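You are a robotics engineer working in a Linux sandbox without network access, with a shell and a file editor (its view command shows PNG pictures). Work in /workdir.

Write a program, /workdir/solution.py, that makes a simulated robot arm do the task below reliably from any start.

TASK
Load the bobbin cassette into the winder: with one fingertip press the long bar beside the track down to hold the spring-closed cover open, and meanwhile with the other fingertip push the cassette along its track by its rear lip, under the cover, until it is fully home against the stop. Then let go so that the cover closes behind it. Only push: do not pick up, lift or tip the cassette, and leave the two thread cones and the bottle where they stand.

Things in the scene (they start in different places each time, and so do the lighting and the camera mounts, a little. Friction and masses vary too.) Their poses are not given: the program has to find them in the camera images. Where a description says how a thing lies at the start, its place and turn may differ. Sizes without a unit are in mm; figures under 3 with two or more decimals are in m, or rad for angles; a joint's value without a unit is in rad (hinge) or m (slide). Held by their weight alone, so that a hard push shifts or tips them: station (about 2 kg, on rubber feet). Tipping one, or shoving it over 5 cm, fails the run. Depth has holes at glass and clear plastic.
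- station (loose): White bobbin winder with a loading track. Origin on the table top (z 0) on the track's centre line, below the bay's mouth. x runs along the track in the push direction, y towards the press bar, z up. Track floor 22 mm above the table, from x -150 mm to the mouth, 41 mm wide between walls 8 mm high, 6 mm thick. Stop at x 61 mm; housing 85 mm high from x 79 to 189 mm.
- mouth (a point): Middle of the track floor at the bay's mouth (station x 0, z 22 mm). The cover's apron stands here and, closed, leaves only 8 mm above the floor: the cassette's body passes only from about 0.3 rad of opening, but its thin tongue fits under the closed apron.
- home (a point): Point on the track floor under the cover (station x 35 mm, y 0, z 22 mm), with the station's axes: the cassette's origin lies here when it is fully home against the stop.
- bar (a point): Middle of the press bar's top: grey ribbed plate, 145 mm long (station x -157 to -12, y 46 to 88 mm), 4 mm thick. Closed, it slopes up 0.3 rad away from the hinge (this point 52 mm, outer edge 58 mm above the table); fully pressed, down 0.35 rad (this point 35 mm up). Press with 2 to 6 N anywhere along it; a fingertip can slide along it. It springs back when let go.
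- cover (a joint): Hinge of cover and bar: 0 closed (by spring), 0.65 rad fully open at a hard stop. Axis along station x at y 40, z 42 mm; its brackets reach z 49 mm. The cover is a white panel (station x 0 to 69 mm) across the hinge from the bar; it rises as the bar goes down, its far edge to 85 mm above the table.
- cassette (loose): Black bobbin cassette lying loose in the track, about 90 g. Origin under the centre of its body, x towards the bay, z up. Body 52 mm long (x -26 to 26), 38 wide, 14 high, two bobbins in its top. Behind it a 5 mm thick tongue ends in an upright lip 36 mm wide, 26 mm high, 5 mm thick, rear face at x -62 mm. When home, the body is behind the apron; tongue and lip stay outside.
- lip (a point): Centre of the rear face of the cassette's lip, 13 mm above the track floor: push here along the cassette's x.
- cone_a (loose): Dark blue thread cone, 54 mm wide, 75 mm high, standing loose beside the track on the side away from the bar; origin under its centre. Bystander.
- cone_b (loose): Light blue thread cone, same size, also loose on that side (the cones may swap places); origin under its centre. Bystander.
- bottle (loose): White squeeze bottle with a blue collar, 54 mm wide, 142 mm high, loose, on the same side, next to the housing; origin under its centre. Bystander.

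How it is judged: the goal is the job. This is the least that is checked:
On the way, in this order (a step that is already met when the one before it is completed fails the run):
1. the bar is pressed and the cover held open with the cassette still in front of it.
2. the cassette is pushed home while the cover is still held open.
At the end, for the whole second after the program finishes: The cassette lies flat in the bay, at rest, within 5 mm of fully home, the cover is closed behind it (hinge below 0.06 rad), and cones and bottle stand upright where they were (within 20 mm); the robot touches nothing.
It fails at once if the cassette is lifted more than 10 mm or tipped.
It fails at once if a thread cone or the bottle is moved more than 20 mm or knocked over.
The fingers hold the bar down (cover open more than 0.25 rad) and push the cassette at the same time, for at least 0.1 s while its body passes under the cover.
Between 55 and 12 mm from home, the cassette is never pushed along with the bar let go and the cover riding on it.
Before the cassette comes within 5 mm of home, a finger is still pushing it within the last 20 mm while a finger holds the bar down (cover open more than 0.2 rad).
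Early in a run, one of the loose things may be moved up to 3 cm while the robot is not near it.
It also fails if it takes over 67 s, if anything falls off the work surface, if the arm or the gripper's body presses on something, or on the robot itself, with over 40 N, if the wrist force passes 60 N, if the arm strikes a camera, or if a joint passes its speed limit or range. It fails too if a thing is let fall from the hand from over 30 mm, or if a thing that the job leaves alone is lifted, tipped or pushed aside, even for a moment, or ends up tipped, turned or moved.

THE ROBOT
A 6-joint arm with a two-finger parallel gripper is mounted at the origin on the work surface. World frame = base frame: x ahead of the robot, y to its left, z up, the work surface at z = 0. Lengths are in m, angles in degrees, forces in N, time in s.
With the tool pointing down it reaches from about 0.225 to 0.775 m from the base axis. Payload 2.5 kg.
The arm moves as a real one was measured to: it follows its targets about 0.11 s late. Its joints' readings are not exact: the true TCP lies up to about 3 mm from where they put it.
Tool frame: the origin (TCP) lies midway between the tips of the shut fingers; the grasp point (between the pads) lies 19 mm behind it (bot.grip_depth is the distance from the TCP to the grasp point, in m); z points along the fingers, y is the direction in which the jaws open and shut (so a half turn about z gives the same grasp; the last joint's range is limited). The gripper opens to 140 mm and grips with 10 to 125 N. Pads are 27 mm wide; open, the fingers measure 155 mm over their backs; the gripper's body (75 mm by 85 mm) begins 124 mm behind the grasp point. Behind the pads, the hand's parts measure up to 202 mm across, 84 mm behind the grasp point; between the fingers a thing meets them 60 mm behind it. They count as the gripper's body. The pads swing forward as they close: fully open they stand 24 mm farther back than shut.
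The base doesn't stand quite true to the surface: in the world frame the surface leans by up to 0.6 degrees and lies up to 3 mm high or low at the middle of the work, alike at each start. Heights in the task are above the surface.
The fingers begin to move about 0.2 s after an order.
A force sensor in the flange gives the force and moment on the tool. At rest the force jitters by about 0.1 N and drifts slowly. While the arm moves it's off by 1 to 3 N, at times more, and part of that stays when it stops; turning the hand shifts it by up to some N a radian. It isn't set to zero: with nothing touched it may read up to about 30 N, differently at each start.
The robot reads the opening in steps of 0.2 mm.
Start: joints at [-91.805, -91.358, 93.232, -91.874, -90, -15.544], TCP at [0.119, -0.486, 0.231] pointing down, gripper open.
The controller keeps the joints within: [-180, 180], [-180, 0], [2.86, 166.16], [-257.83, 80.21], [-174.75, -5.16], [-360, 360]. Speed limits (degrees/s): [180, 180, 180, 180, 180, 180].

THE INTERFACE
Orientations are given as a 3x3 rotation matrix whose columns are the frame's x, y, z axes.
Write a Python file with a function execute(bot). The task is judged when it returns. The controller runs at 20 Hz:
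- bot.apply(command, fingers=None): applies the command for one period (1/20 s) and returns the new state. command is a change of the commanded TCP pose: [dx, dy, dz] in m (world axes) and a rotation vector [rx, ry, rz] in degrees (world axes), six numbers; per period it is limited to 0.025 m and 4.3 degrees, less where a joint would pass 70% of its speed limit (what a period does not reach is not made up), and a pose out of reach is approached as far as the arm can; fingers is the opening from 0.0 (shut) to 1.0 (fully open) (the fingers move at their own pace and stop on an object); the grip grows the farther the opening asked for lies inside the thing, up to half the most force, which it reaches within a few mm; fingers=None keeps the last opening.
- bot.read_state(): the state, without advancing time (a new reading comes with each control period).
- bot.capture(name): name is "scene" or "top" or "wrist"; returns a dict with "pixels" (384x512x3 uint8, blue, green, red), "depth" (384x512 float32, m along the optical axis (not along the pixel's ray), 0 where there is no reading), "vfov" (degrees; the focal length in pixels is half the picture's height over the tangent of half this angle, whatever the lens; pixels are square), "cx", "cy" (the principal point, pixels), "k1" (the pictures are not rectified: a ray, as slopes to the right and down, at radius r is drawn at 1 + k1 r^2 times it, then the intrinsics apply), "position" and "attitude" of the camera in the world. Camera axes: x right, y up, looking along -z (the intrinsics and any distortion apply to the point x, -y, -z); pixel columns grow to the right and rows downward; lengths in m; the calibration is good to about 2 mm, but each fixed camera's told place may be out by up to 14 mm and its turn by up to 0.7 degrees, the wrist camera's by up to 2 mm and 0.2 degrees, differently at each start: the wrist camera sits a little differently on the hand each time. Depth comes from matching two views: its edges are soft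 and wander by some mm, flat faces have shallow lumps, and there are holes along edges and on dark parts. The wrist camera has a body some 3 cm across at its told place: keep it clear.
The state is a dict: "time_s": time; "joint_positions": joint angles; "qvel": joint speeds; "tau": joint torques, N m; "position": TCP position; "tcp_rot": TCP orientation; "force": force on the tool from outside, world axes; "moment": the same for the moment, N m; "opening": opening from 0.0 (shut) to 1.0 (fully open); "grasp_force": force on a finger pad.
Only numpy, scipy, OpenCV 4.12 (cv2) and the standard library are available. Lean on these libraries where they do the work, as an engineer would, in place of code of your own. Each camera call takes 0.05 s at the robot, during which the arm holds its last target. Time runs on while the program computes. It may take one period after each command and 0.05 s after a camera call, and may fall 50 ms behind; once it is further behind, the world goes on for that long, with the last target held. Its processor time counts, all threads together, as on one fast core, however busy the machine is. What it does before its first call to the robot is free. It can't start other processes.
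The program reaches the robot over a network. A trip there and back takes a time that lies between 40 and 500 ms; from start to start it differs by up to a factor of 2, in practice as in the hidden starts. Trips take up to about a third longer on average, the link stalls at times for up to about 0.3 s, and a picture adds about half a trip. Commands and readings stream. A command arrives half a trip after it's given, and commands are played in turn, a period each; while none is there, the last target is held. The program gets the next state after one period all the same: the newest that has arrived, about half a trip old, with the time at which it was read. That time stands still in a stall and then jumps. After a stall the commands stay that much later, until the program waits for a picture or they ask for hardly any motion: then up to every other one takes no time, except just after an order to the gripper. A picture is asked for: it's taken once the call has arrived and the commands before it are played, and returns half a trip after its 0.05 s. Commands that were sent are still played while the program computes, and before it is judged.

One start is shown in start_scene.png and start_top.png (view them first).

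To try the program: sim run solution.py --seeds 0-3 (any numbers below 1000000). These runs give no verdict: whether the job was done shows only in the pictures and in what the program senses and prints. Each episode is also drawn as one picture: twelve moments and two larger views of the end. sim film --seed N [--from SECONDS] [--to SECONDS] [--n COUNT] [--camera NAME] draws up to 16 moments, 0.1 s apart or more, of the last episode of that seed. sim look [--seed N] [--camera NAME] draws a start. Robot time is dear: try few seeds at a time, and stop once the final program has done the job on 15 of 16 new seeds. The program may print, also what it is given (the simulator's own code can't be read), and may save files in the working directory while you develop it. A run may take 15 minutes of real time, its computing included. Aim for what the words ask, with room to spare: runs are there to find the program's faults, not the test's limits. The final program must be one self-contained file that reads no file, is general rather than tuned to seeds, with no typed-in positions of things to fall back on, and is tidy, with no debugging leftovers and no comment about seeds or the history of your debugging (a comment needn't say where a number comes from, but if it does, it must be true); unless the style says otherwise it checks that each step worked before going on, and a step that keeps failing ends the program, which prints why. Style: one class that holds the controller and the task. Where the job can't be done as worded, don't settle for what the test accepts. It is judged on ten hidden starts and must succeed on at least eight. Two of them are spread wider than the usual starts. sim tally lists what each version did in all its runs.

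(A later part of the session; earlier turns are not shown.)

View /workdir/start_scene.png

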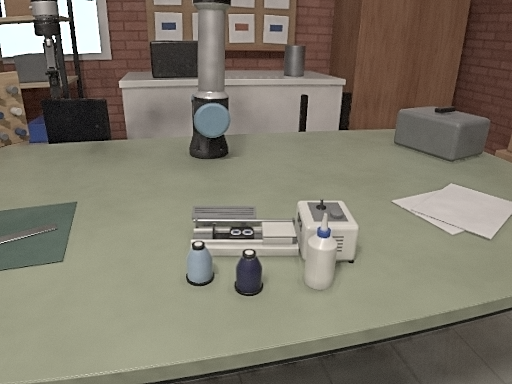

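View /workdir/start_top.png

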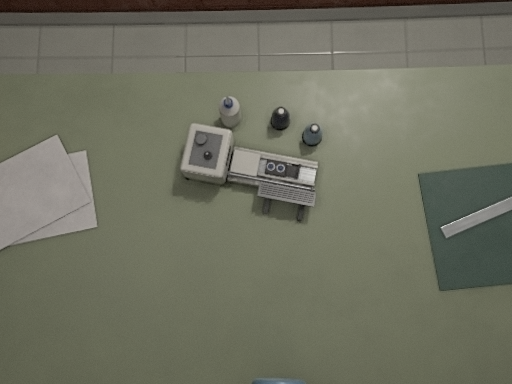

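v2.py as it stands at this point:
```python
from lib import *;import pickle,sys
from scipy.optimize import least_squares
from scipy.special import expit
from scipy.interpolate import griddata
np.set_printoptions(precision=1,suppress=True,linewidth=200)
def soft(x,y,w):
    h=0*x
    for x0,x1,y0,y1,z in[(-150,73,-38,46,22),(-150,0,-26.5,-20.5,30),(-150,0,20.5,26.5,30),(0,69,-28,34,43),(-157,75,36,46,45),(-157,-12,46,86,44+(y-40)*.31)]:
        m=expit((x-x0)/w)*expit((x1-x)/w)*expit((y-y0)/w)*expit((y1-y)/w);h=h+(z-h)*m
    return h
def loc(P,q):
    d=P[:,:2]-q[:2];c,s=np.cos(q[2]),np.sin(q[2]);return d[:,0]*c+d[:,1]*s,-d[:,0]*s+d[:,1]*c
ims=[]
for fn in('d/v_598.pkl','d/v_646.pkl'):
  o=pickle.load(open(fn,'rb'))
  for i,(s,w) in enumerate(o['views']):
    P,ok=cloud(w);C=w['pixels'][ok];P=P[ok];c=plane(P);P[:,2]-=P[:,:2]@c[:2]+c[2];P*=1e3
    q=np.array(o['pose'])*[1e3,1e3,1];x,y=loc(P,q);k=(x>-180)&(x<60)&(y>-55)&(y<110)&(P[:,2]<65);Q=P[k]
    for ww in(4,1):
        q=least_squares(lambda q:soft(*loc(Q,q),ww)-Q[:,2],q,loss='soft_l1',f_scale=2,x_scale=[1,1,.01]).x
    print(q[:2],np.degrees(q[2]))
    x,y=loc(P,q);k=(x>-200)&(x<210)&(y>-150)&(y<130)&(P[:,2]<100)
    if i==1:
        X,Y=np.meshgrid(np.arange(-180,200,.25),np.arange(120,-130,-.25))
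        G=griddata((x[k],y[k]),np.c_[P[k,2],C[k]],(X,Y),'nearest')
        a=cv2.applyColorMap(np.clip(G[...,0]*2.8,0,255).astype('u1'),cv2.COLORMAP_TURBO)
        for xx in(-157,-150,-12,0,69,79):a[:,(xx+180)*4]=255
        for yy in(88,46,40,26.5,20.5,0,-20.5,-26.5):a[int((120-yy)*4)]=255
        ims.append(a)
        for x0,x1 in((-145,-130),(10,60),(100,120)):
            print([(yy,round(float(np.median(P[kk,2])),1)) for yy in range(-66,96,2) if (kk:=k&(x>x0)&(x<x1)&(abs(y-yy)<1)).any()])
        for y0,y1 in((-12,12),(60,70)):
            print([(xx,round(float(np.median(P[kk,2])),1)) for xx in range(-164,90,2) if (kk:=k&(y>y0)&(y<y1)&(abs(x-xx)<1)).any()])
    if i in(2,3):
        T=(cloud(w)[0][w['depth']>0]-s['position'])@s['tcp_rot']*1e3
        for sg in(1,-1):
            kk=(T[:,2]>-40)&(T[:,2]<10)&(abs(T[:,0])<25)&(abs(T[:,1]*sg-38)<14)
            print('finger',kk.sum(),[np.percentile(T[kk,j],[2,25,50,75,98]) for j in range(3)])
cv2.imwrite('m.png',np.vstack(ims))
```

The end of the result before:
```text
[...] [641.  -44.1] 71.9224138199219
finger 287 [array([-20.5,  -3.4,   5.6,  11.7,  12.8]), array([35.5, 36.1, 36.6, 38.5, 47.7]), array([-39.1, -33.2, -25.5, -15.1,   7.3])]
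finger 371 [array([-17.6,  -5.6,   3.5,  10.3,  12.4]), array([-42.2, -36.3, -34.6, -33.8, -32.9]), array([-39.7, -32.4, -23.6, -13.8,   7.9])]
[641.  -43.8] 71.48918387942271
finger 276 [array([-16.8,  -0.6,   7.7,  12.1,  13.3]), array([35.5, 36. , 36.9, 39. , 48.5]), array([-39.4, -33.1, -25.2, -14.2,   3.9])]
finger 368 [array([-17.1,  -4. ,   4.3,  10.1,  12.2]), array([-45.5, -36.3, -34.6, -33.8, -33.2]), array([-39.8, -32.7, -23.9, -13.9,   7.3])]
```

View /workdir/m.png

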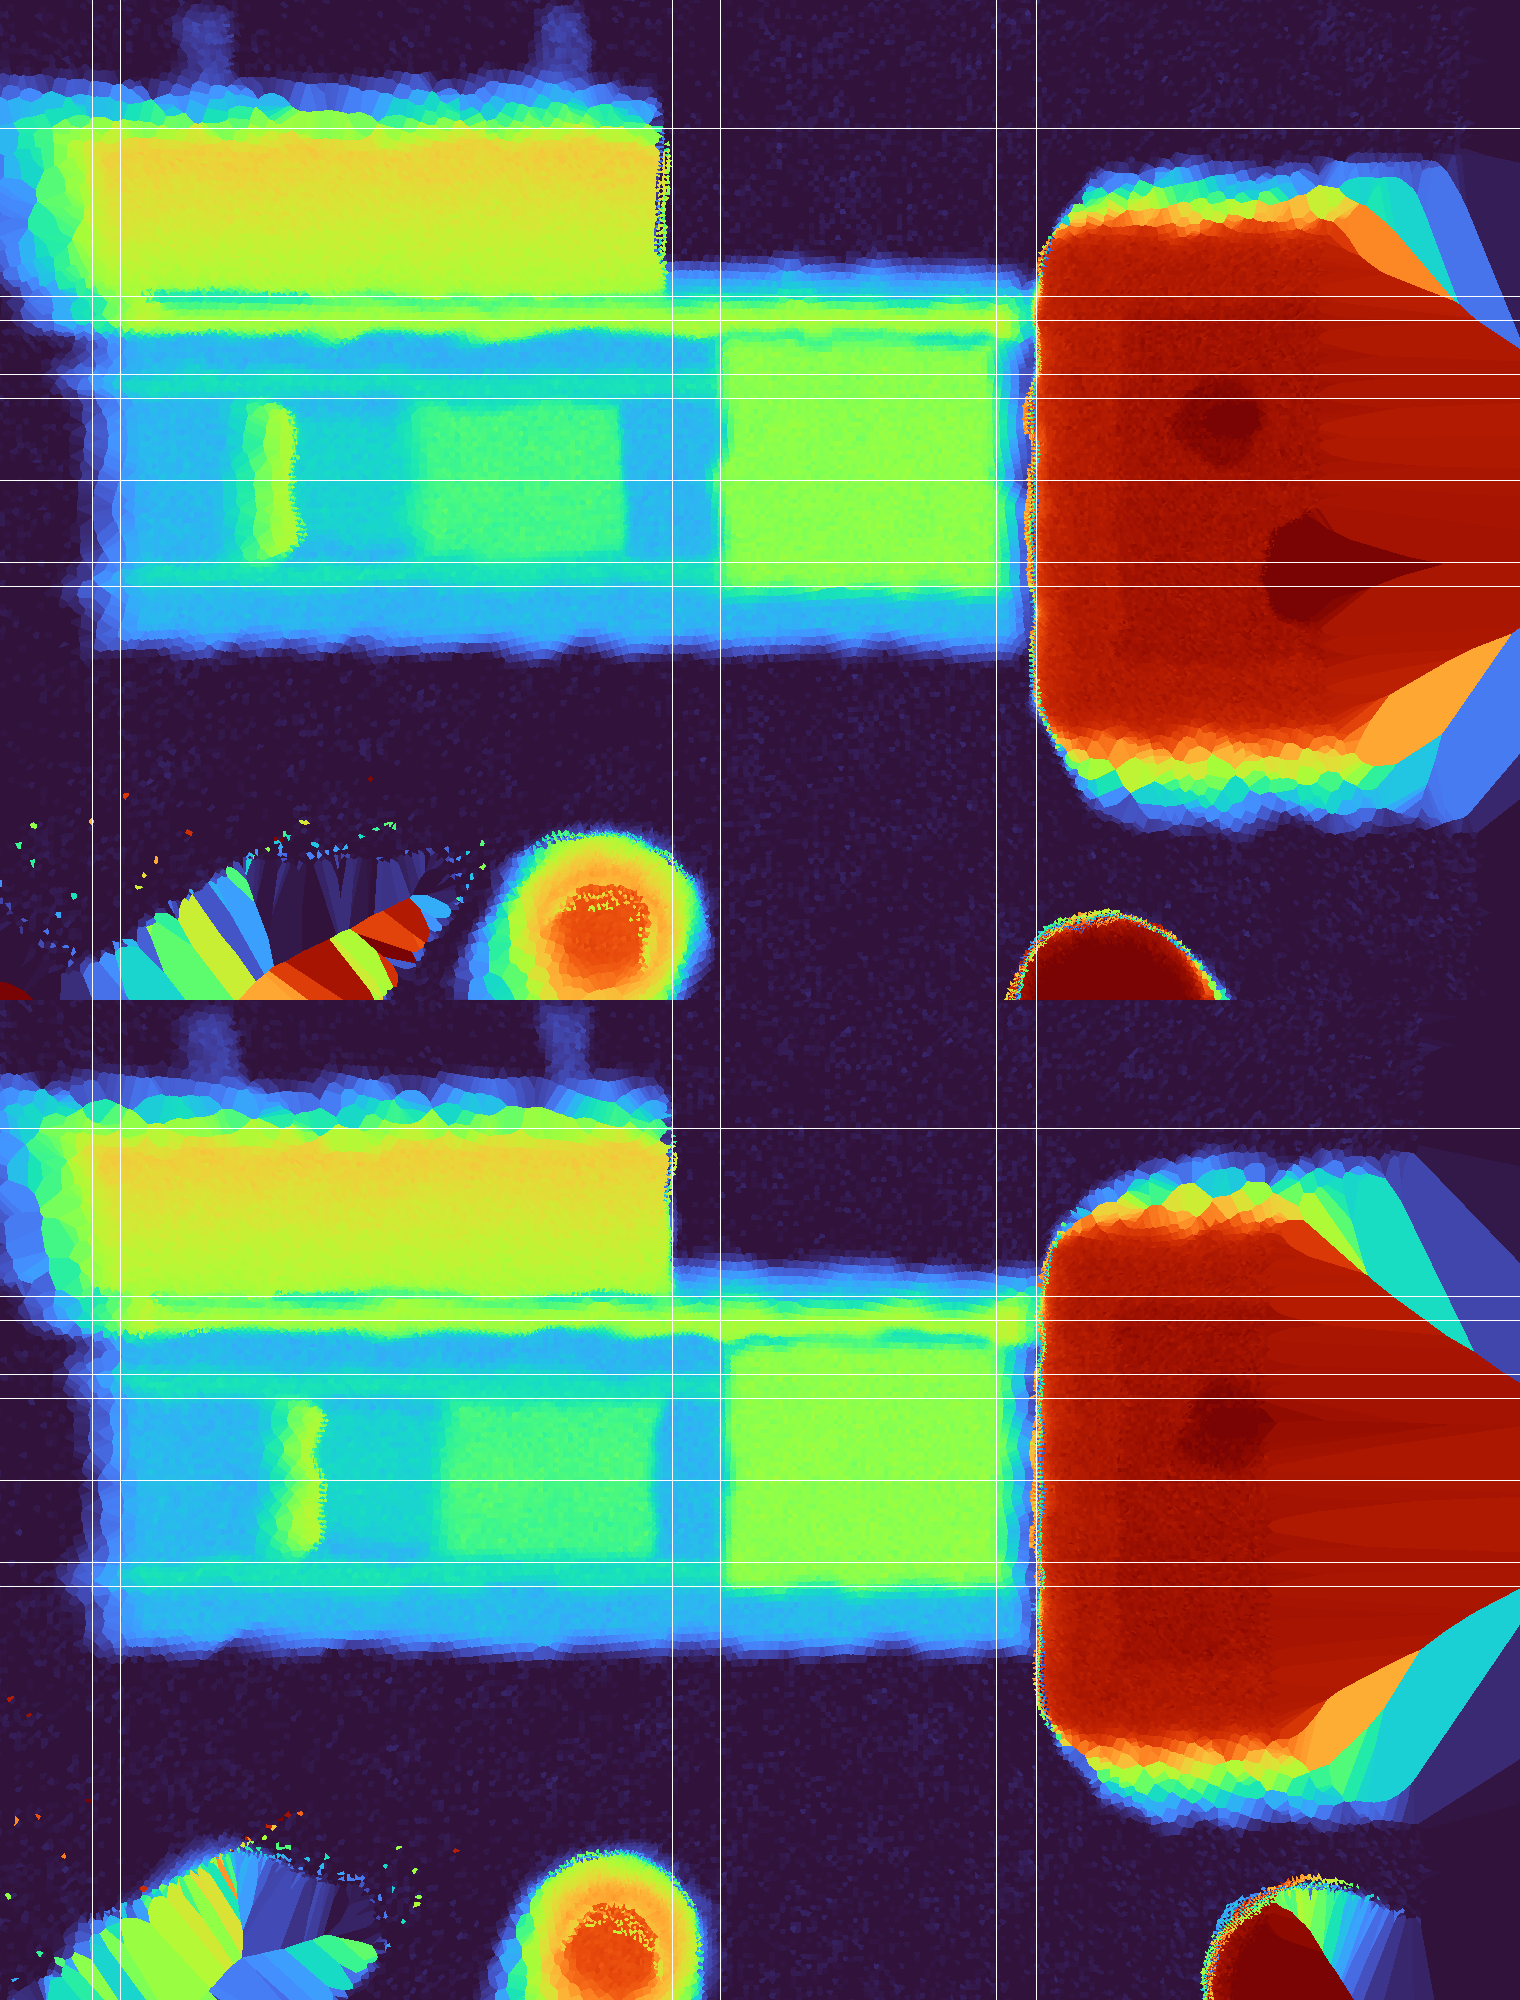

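```bash
cd /workdir; cat > solution.py <<'E'
"""Load the bobbin cassette into the winder.

The hand points straight down with its jaws across the track. One fingertip rides on the press
bar and holds the cover open; the other runs along the track's centre line and pushes the lip.
The top camera finds the station roughly, the wrist camera measures it and checks each step,
and the force sensor finds the stop.

Lengths are in mm, angles in rad, forces in N, times in s.
"""
from collections import deque

import cv2
import numpy as np
from scipy.optimize import least_squares
from scipy.spatial.transform import Rotation
from scipy.special import expit

PERIOD = 0.05

# Station, in its own frame.
FLOOR_Z = 22.0
HINGE_Y, HINGE_Z = 40.0, 42.0
BAR_REAR_X, BAR_FRONT_X = -157.0, -12.0
BAR_SLOPE = 0.3             # with the cover closed
BAR_TOP = 2.0               # top face above the plane through the hinge
HOME_X = 35.0

# Cassette, in its own frame.
LIP_X = -62.0

# Hand.
PAD_WIDTH, PAD_THICKNESS = 27.0, 7.5
FULL_GAP, WORK_GAP = 140.0, 70.0
TIP_SETBACK = 5.0           # fingertips behind the TCP at WORK_GAP
TIP_SPACING = WORK_GAP + PAD_THICKNESS
POINTING_DOWN = Rotation.from_euler("x", np.pi)

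# Plan.
TRAVEL_Z = 230.0
SURVEY_POINT = (-60.0, 20.0, 150.0)
HOVER_Z = 80.0
LIP_CLEARANCE = 8.0
COVER_FIRST, COVER_HELD = 0.47, 0.54
COVER_LEAST, COVER_CLOSED = 0.42, 0.06
STOP_SEARCH = 6.0           # the stop is felt for this far before and after its seen place
HOME_TOLERANCE = 3.0
PRESS_LIMIT, PUSH_LIMIT, STOP_FORCE = 12.0, 12.0, 3.0
TRIES = 3
LATEST_RETRY = 38.0


class StepFailed(Exception):
    """A step's check showed that it did not work."""


class CassetteLoader:
    """Motion control, perception and the steps of the task."""

    def __init__(self, bot):
        self.bot = bot
        self.state = bot.read_state()
        self.forces = deque([self.state["force"]], maxlen=3)
        self.target = self.position()
        self.target_rot = Rotation.from_matrix(self.state["tcp_rot"])
        self.origin = None      # station frame in the world
        self.axes = None
        self.tip_x = None       # pushing fingertip in the station frame, as last ordered
        self.tip_z = None

    # ---------------------------------------------------------------- motion

    def position(self):
        return 1000.0 * np.asarray(self.state["position"])

    def force(self):
        """Smoothed force on the tool in station axes, sensor offset included."""
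        return self.axes.inv().apply(np.mean(self.forces, axis=0))

    def command(self, position, rot, gap=None):
        """Order an absolute TCP pose for one period."""
        turn = (rot * self.target_rot.inv()).as_rotvec(degrees=True)
        change = np.r_[(position - self.target) / 1000.0, turn]
        self.state = self.bot.apply(change, None if gap is None else gap / FULL_GAP)
        self.forces.append(self.state["force"])
        self.target, self.target_rot = position, rot

    def hold(self, seconds):
        for _ in range(round(seconds / PERIOD)):
            self.command(self.target, self.target_rot)

    def wait_until(self, condition, timeout=2.0):
        for _ in range(round(timeout / PERIOD)):
            if condition():
                return True
            self.hold(PERIOD)
        return condition()

    def arrived(self):
        return np.linalg.norm(self.target - self.position()) < 0.5

    def path_to(self, position, rot):
        """Straight path from the present target, as a function of the share travelled."""
        start, start_rot = self.target, self.target_rot
        turn = (rot * start_rot.inv()).as_rotvec()
        return lambda share: (start + share * (position - start),
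                              Rotation.from_rotvec(share * turn) * start_rot)

    def move(self, position, rot, speed=200.0, gap=None, wait=True):
        """Smooth move that expects no obstacle; speed is the mean speed."""
        path = self.path_to(position, rot)
        seconds = max(np.linalg.norm(position - self.target) / speed,
                      (rot * self.target_rot.inv()).magnitude() / 0.8, 0.5)
        for phase in np.linspace(0.0, np.pi, round(seconds / PERIOD) + 1)[1:]:
            self.command(*path((1.0 - np.cos(phase)) / 2.0), gap)
        if wait and not self.wait_until(self.arrived):
            self.target = self.position()
            self.target_rot = Rotation.from_matrix(self.state["tcp_rot"])
            raise StepFailed("the arm did not reach its target")

    def slide(self, x, z, speed, lead, blocked):
        """Take the pushing fingertip to (x, z) unless blocked(); return whether it got there.

        The order never runs more than lead ahead of the newest reading, which bounds the
        overshoot into an obstacle however slow the link is.
        """
        start = np.array([self.tip_x, self.tip_z])
        way = np.array([x, z]) - start
        length = max(np.linalg.norm(way), 1e-6)
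        done, idle = 0.0, 0.0
        while done < length or not self.arrived():
            if blocked() or idle > 2.0:
                return False
            room = lead - np.linalg.norm(self.target - self.position())
            step = np.clip(room / 2.0, 0.0, min(speed * PERIOD, length - done))
            idle = 0.0 if step > 0.01 else idle + PERIOD
            done = min(done + step, length)
            self.tip_x, self.tip_z = start + way * done / length
            self.command(*self.hand_pose(self.tip_x, self.tip_z))
        return not blocked()

    def hand_pose(self, x, z):
        """TCP pose that puts the pushing fingertip's middle at station (x, 0, z).

        Behind the bar's rear end the hand is skewed to keep the other fingertip on the bar.
        """
        skew = Rotation.from_euler("z", -np.arcsin(max(BAR_REAR_X - x, 0.0) / TIP_SPACING))
        tcp = np.array([x, 0.0, z - TIP_SETBACK]) + skew.apply([0.0, TIP_SPACING / 2.0, 0.0])
        return self.origin + self.axes.apply(tcp), self.axes * skew * POINTING_DOWN

    def place_tip(self, x, z, speed, wait=True):
        self.tip_x, self.tip_z = x, z
        self.move(*self.hand_pose(x, z), speed=speed, gap=WORK_GAP, wait=wait)

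    # ------------------------------------------------------------ perception

    def look(self, camera):
        """World points of one depth picture."""
        shot = self.bot.capture(camera)
        depth = shot["depth"]
        focal = depth.shape[0] / 2.0 / np.tan(np.radians(shot["vfov"]) / 2.0)
        rows, cols = np.nonzero(depth > 0)
        drawn = np.c_[cols - shot["cx"], rows - shot["cy"]] / focal
        rays = drawn
        for _ in range(3):
            rays = drawn / (1.0 + shot["k1"] * np.sum(rays * rays, axis=1, keepdims=True))
        points = np.c_[rays[:, 0], -rays[:, 1], -np.ones(len(rays))] * depth[rows, cols, None]
        return 1000.0 * (points @ np.asarray(shot["attitude"]).T + shot["position"])

    def in_station(self, points):
        return (points - self.origin) @ self.axes.as_matrix()

    @staticmethod
    def fit_table(points):
        """Coefficients (a, b, c) of the table top z = a x + b y + c."""
        near = points[np.abs(points[:, 2]) < 35.0][::7]
        if len(near) < 500:
            raise StepFailed("the table is not in the picture")
        design = np.c_[near[:, :2], np.ones(len(near))]
        plane = np.array([0.0, 0.0, np.median(near[:, 2])])
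        for band in (12.0, 6.0, 4.0, 3.0):
            keep = np.abs(design @ plane - near[:, 2]) < band
            plane = np.linalg.lstsq(design[keep], near[keep, 2], rcond=None)[0]
        return plane

    def set_station(self, x, y, yaw, plane):
        self.origin = np.array([x, y, plane @ [x, y, 1.0]])
        self.axes = (Rotation.from_rotvec([plane[1], -plane[0], 0.0])
                     * Rotation.from_euler("z", yaw))

    @staticmethod
    def station_height(dx, dy, yaw, blur, cover=0.0):
        """Height of the empty station at world offsets (dx, dy) from its origin, edges blurred."""
        x = np.cos(yaw) * dx + np.sin(yaw) * dy
        y = np.cos(yaw) * dy - np.sin(yaw) * dx
        panel = HINGE_Z + 1.0 + (HINGE_Y - y) * np.tan(cover)
        bar = HINGE_Z + BAR_TOP + (y - HINGE_Y) * np.tan(BAR_SLOPE - cover)
        parts = [
            (-150.0, 73.0, -39.0, 48.0, FLOOR_Z),                       # base plate
            (-150.0, 0.0, -26.5, -20.5, FLOOR_Z + 8.0),                 # walls
            (-150.0, 0.0, 20.5, 26.5, FLOOR_Z + 8.0),
            (0.0, 69.0, HINGE_Y - 67.0 * np.cos(cover), 34.0, panel),
            (-152.0, 75.0, 36.0, 44.0, HINGE_Z + 3.0),                  # hinge rod
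            (BAR_REAR_X, BAR_FRONT_X, 46.0, 87.0, bar),
            (79.0, 189.0, -65.0, 65.0, 85.0),                           # housing
        ]
        height = np.zeros_like(x)
        for x0, x1, y0, y1, top in parts:
            inside = (expit((x - x0) / blur) * expit((x1 - x) / blur)
                      * expit((y - y0) / blur) * expit((y1 - y) / blur))
            height += (top - height) * inside
        return height

    def search_station(self, points, centre, reach, yaws):
        """Match the station's shape against a height map of the square around centre."""
        cell, half = 5.0, 42
        plane = self.fit_table(points[np.all(np.abs(points[:, :2] - centre) < reach + 200.0, 1)])
        heights = points[:, 2] - points[:, :2] @ plane[:2] - plane[2]
        low = heights < 110.0
        steps = np.arange(-(reach // cell + half), reach // cell + half + 2) - 0.5
        edges = [c + cell * steps for c in centre]
        total = np.histogram2d(*points[low, :2].T, bins=edges, weights=heights[low])[0]
        count = np.histogram2d(*points[low, :2].T, bins=edges)[0]
        seen = np.clip(total / np.maximum(count, 1.0), 0.0, None).astype(np.float32)
        known = (count > 0).astype(np.float32)
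        dx, dy = cell * np.mgrid[-half:half + 1, -half:half + 1]
        matches = []
        for yaw in yaws:
            shape = self.station_height(dx, dy, yaw, 2.0).astype(np.float32)
            # Share of the station's squared height that the picture accounts for.
            score = (2.0 * cv2.matchTemplate(seen, shape, cv2.TM_CCORR)
                     - cv2.matchTemplate(known, shape * shape, cv2.TM_CCORR)) / np.sum(shape ** 2)
            _, best, _, (col, row) = cv2.minMaxLoc(score)
            matches.append((best, edges[0][row + half], edges[1][col + half], yaw))
        best, x, y, yaw = max(matches)
        if best < 0.5:
            raise StepFailed(f"the station was not found (match {best:.2f})")
        self.set_station(x + cell / 2.0, y + cell / 2.0, yaw, plane)

    def station_yaw(self):
        along = self.axes.apply([1.0, 0.0, 0.0])
        return np.arctan2(along[1], along[0])

    def fit_station(self, points):
        """Refine the station frame on the track, bar and cover in a wrist picture."""
        x, y, z = self.in_station(points).T
        plane = self.fit_table(points[(np.hypot(x, y) < 280.0) & (z < 10.0)])
        cover = self.cover_angle(points)
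        cover = cover if cover > 0.1 else 0.0
        on_cassette = (np.abs(y) < 19.0) & (x > -140.0) & (x < -8.0)
        near = points[(x > -180.0) & (x < 60.0) & (y > -50.0) & (y < 105.0) & (z < 65.0)
                      & ~on_cassette][::3]
        if len(near) < 1000:
            raise StepFailed("too little of the station is in the picture")
        heights = near[:, 2] - near[:, :2] @ plane[:2] - plane[2]

        def misfit(pose, blur):
            return self.station_height(*(near[:, :2] - pose[:2]).T, pose[2], blur, cover) - heights

        pose = np.r_[self.origin[:2], self.station_yaw()]
        for blur in (4.0, 1.0):
            fit = least_squares(misfit, pose, args=(blur,), loss="soft_l1", f_scale=2.0,
                                x_scale=[1.0, 1.0, 0.01], ftol=1e-4, max_nfev=30)
            pose = fit.x
        agreement = np.mean(np.abs(fit.fun[heights > 10.0]) < 4.0)
        if not agreement > 0.6:
            raise StepFailed(f"the station's shape does not fit ({agreement:.0%} of points)")
        self.set_station(*pose, plane)

    def cover_angle(self, points):
        x, y, z = self.in_station(points).T
        out, up = HINGE_Y - y, z - HINGE_Z - 1.0
        radius = np.hypot(out, up)
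        panel = (x > 12.0) & (x < 55.0) & (radius > 25.0) & (radius < 55.0) & (out > 0) & (up > -8)
        if panel.sum() < 100:
            raise StepFailed("the cover is not in the picture")
        return np.median(np.arctan2(up[panel], out[panel]))

    def cassette_x(self, points):
        """Station x of the cassette's origin, from the height profile along the open track."""
        x, y, z = self.in_station(points).T
        strip = (np.abs(y) < 13.0) & (x > -146.0) & (x < -5.0) & (z < 55.0)
        places = np.arange(-115.0, HOME_X + 8.0, 0.25)
        along = x[strip] - places[:, None]
        profile = np.interp(along, [LIP_X - 2, LIP_X + 1, LIP_X + 4, LIP_X + 6, -28, -25, 25, 27],
                            [0.0, 25.0, 25.0, 5.0, 5.0, 14.0, 14.0, 0.0])
        misfit = np.minimum(np.abs(z[strip] - FLOOR_Z - profile), 8.0).sum(axis=1)
        best = np.argmin(misfit)
        if np.sum(profile[best] > 10.0) < 40 or misfit[best] > 2.5 * strip.sum():
            raise StepFailed("the cassette was not found in the track")
        return places[best]

    # ------------------------------------------------------------------ task

    @staticmethod
    def tip_height(cover):
        """Height of the fingertips at which the bar holds the cover at this angle."""
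        slope = BAR_SLOPE - cover
        lever = WORK_GAP + PAD_THICKNESS / 2.0 - HINGE_Y
        return HINGE_Z + BAR_TOP / np.cos(slope) + lever * np.tan(slope)

    def survey(self):
        """Find the station from above, then measure it and the cassette from close by."""
        self.search_station(self.look("top"), np.array([550.0, 0.0]), 300.0,
                            np.radians(np.arange(0.0, 360.0, 5.0)))
        spot = self.origin + self.axes.apply(SURVEY_POINT)
        # The halfway pose keeps the hand's long turn on the side that joint 6 has range for.
        outward = np.arctan2(spot[1], spot[0])
        if np.linalg.norm(spot - self.target) > 200.0:
            self.move(np.r_[spot[:2], TRAVEL_Z], self.axes * POINTING_DOWN, wait=False)
        self.move(spot, self.axes * POINTING_DOWN, speed=100.0, gap=FULL_GAP)
        points = self.look("wrist")
        self.search_station(points, self.origin[:2], 60.0,
                            self.station_yaw() + np.radians(np.arange(-21.0, 22.0, 3.0)))
        self.fit_station(points)
        return self.cassette_x(points)

    def aim(self, cassette):
        """Hover behind the lip until a fresh picture agrees with where the hand is."""
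        for _ in range(TRIES):
            self.place_tip(self.start_x(cassette), HOVER_Z, 80.0)
            if not self.wait_until(lambda: abs(self.state["opening"] * FULL_GAP - WORK_GAP) < 1.5):
                raise StepFailed("the fingers did not take the working opening")
            points = self.look("wrist")
            self.fit_station(points)
            cassette = self.cassette_x(points)
            wanted, _ = self.hand_pose(self.start_x(cassette), HOVER_Z)
            if np.linalg.norm(wanted - self.target) < 3.0:
                self.place_tip(self.start_x(cassette), HOVER_Z, 80.0)
                return
        raise StepFailed("the pictures of the station keep disagreeing")

    @staticmethod
    def start_x(cassette):
        return cassette + LIP_X - PAD_WIDTH / 2.0 - LIP_CLEARANCE

    def press_bar(self, free):
        """Lower the hand until the cover is seen well open, short of its hard stop."""
        def blocked():
            return np.linalg.norm(self.force() - free) > PRESS_LIMIT

        z = self.tip_height(COVER_FIRST)
        if not self.slide(self.tip_x, self.tip_height(0.0) + 6.0, 30.0, 12.0, blocked):
            raise StepFailed("the hand met something above the bar")
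        for _ in range(TRIES + 1):
            if not self.slide(self.tip_x, z, 15.0, 5.0, blocked):
                raise StepFailed("the hand was blocked while pressing the bar")
            cover = self.cover_angle(self.look("wrist"))
            if abs(cover - COVER_HELD) < 0.03:
                return
            z += self.tip_height(COVER_HELD) - self.tip_height(cover)
            if z < FLOOR_Z + 6.0:
                break
        raise StepFailed(f"the cover did not open as planned ({cover:.2f} rad)")

    def push_home(self, free):
        """Push the cassette to just short of home, then creep on until the stop is felt."""
        def jammed():
            return np.linalg.norm((self.force() - free)[:2]) > PUSH_LIMIT

        home = HOME_X + LIP_X - PAD_WIDTH / 2.0
        near = max(home - STOP_SEARCH, self.tip_x)
        if not self.slide(near, self.tip_z, 20.0, 8.0, jammed):
            raise StepFailed(f"the push jammed {home - self.tip_x:.0f} mm from home")
        cover = self.cover_angle(self.look("wrist"))
        if cover < COVER_LEAST:
            raise StepFailed(f"the cover sank to {cover:.2f} rad during the push")
        self.slide(near + 2.0, self.tip_z, 3.0, 1.0, jammed)
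        sliding = self.force()[0]

        def at_stop():
            return sliding - self.force()[0] > STOP_FORCE or jammed()

        if self.slide(home + STOP_SEARCH, self.tip_z, 2.0, 0.7, at_stop):
            raise StepFailed("the stop was not felt")
        print(f"stop felt {self.tip_x - home:+.1f} mm from its seen place, cover {cover:.2f} rad")

    def let_go(self):
        """Back away from the lip, then rise slowly so that the cover closes softly."""
        if self.tip_z < HOVER_Z - 1.0:
            self.place_tip(self.tip_x - 5.0, self.tip_z, 10.0, wait=False)
            self.place_tip(self.tip_x, HOVER_Z, 25.0, wait=False)

    def check_loaded(self):
        self.place_tip(self.start_x(HOME_X) - 25.0, HOVER_Z + 20.0, 50.0)
        points = self.look("wrist")
        self.fit_station(points)
        short, cover = HOME_X - self.cassette_x(points), self.cover_angle(points)
        report = f"cassette {short:.1f} mm from home, cover at {cover:.2f} rad"
        if short > HOME_TOLERANCE or cover > COVER_CLOSED:
            raise StepFailed(report)
        print(f"loaded: {report}")

    def load(self):
        self.aim(self.survey())
        self.hold(0.2)
        free = self.force()
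        try:
            self.press_bar(free)
            self.push_home(free)
        finally:
            self.let_go()
        self.check_loaded()

    def run(self):
        for attempt in range(1, TRIES + 1):
            try:
                self.load()
                return
            except StepFailed as failure:
                print(f"attempt {attempt} failed: {failure}")
            if self.state["time_s"] > LATEST_RETRY:
                print("no time is left for another attempt")
                break
        print("giving up: the cassette is not confirmed loaded")


def execute(bot):
    CassetteLoader(bot).run()
E
python3 - <<'E'
import re
s=open('/workdir/solution.py').read()
s=s.replace('''        # The halfway pose keeps the hand's long turn on the side that joint 6 has range for.
        outward = np.arctan2(spot[1], spot[0])
''','')
open('/workdir/solution.py','w').write(s)
E
cat > off.py <<'E'
import pickle,time,numpy as np,solution as S
class B:
    def read_state(s): return dict(position=[0,0,0],tcp_rot=np.eye(3),force=np.zeros(3))
    def capture(s,n): return s.shot
for fn in('d/v_598.pkl','d/v_646.pkl'):
    o=pickle.load(open(fn,'rb'));b=B();L=S.CassetteLoader(b);b.shot=o['top'];t=time.time()
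    L.search_station(L.look('top'),np.array([550.,0]),300.,np.radians(np.arange(0,360,5.)));print(L.origin,np.degrees(L.station_yaw()),time.time()-t)
    for i,(s,w) in enumerate(o['views']):
        b.shot=w;t=time.time();P=L.look('w')
        if i==1:
            L.origin+=[30,-25,0];L.search_station(P,L.origin[:2],60.,L.station_yaw()+np.radians(np.arange(-21,22,3.)));print(' c',L.origin,np.degrees(L.station_yaw()))
        if i: L.fit_station(P);print(L.origin,np.degrees(L.station_yaw()),L.cassette_x(P),L.cover_angle(P),time.time()-t)
E
python3 off.py
```

```text
[600.          55.          -7.31396826] 110.00136559377884 0.35900449752807617
 c [6.05000000e+02 3.50000000e+01 4.47453518e-01] 110.00140572133394
[6.06357329e+02 3.65170856e+01 4.42451188e-01] 111.18304843546676 -48.5 0.0006136992871937584 0.4622824192047119
[6.06054239e+02 3.71340349e+01 1.80001834e-01] 111.34350469766926 -48.75 0.0022041063365578475 0.17774558067321777
[ 6.05468321e+02  3.79729773e+01 -1.57491119e-01] 111.14079351736663 -49.75 0.0006461105418215044 0.3219931125640869
[645.         -40.          11.04894737] 69.99987900729609 0.2673830986022949
 c [640.         -45.          -2.24748899] 69.99999125554177
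[640.35762442 -44.48349607  -2.26918287] 71.89699611237596 -42.75 0.006800892572120128 0.35457706451416016
[640.73004982 -43.98347194  -2.27494373] 71.99883469110821 -42.75 0.0075090227942476735 0.30039262771606445
[640.77849639 -43.80833303  -2.49366357] 71.5890964001639 -42.75 0.004429660307284864 0.33557796478271484
```

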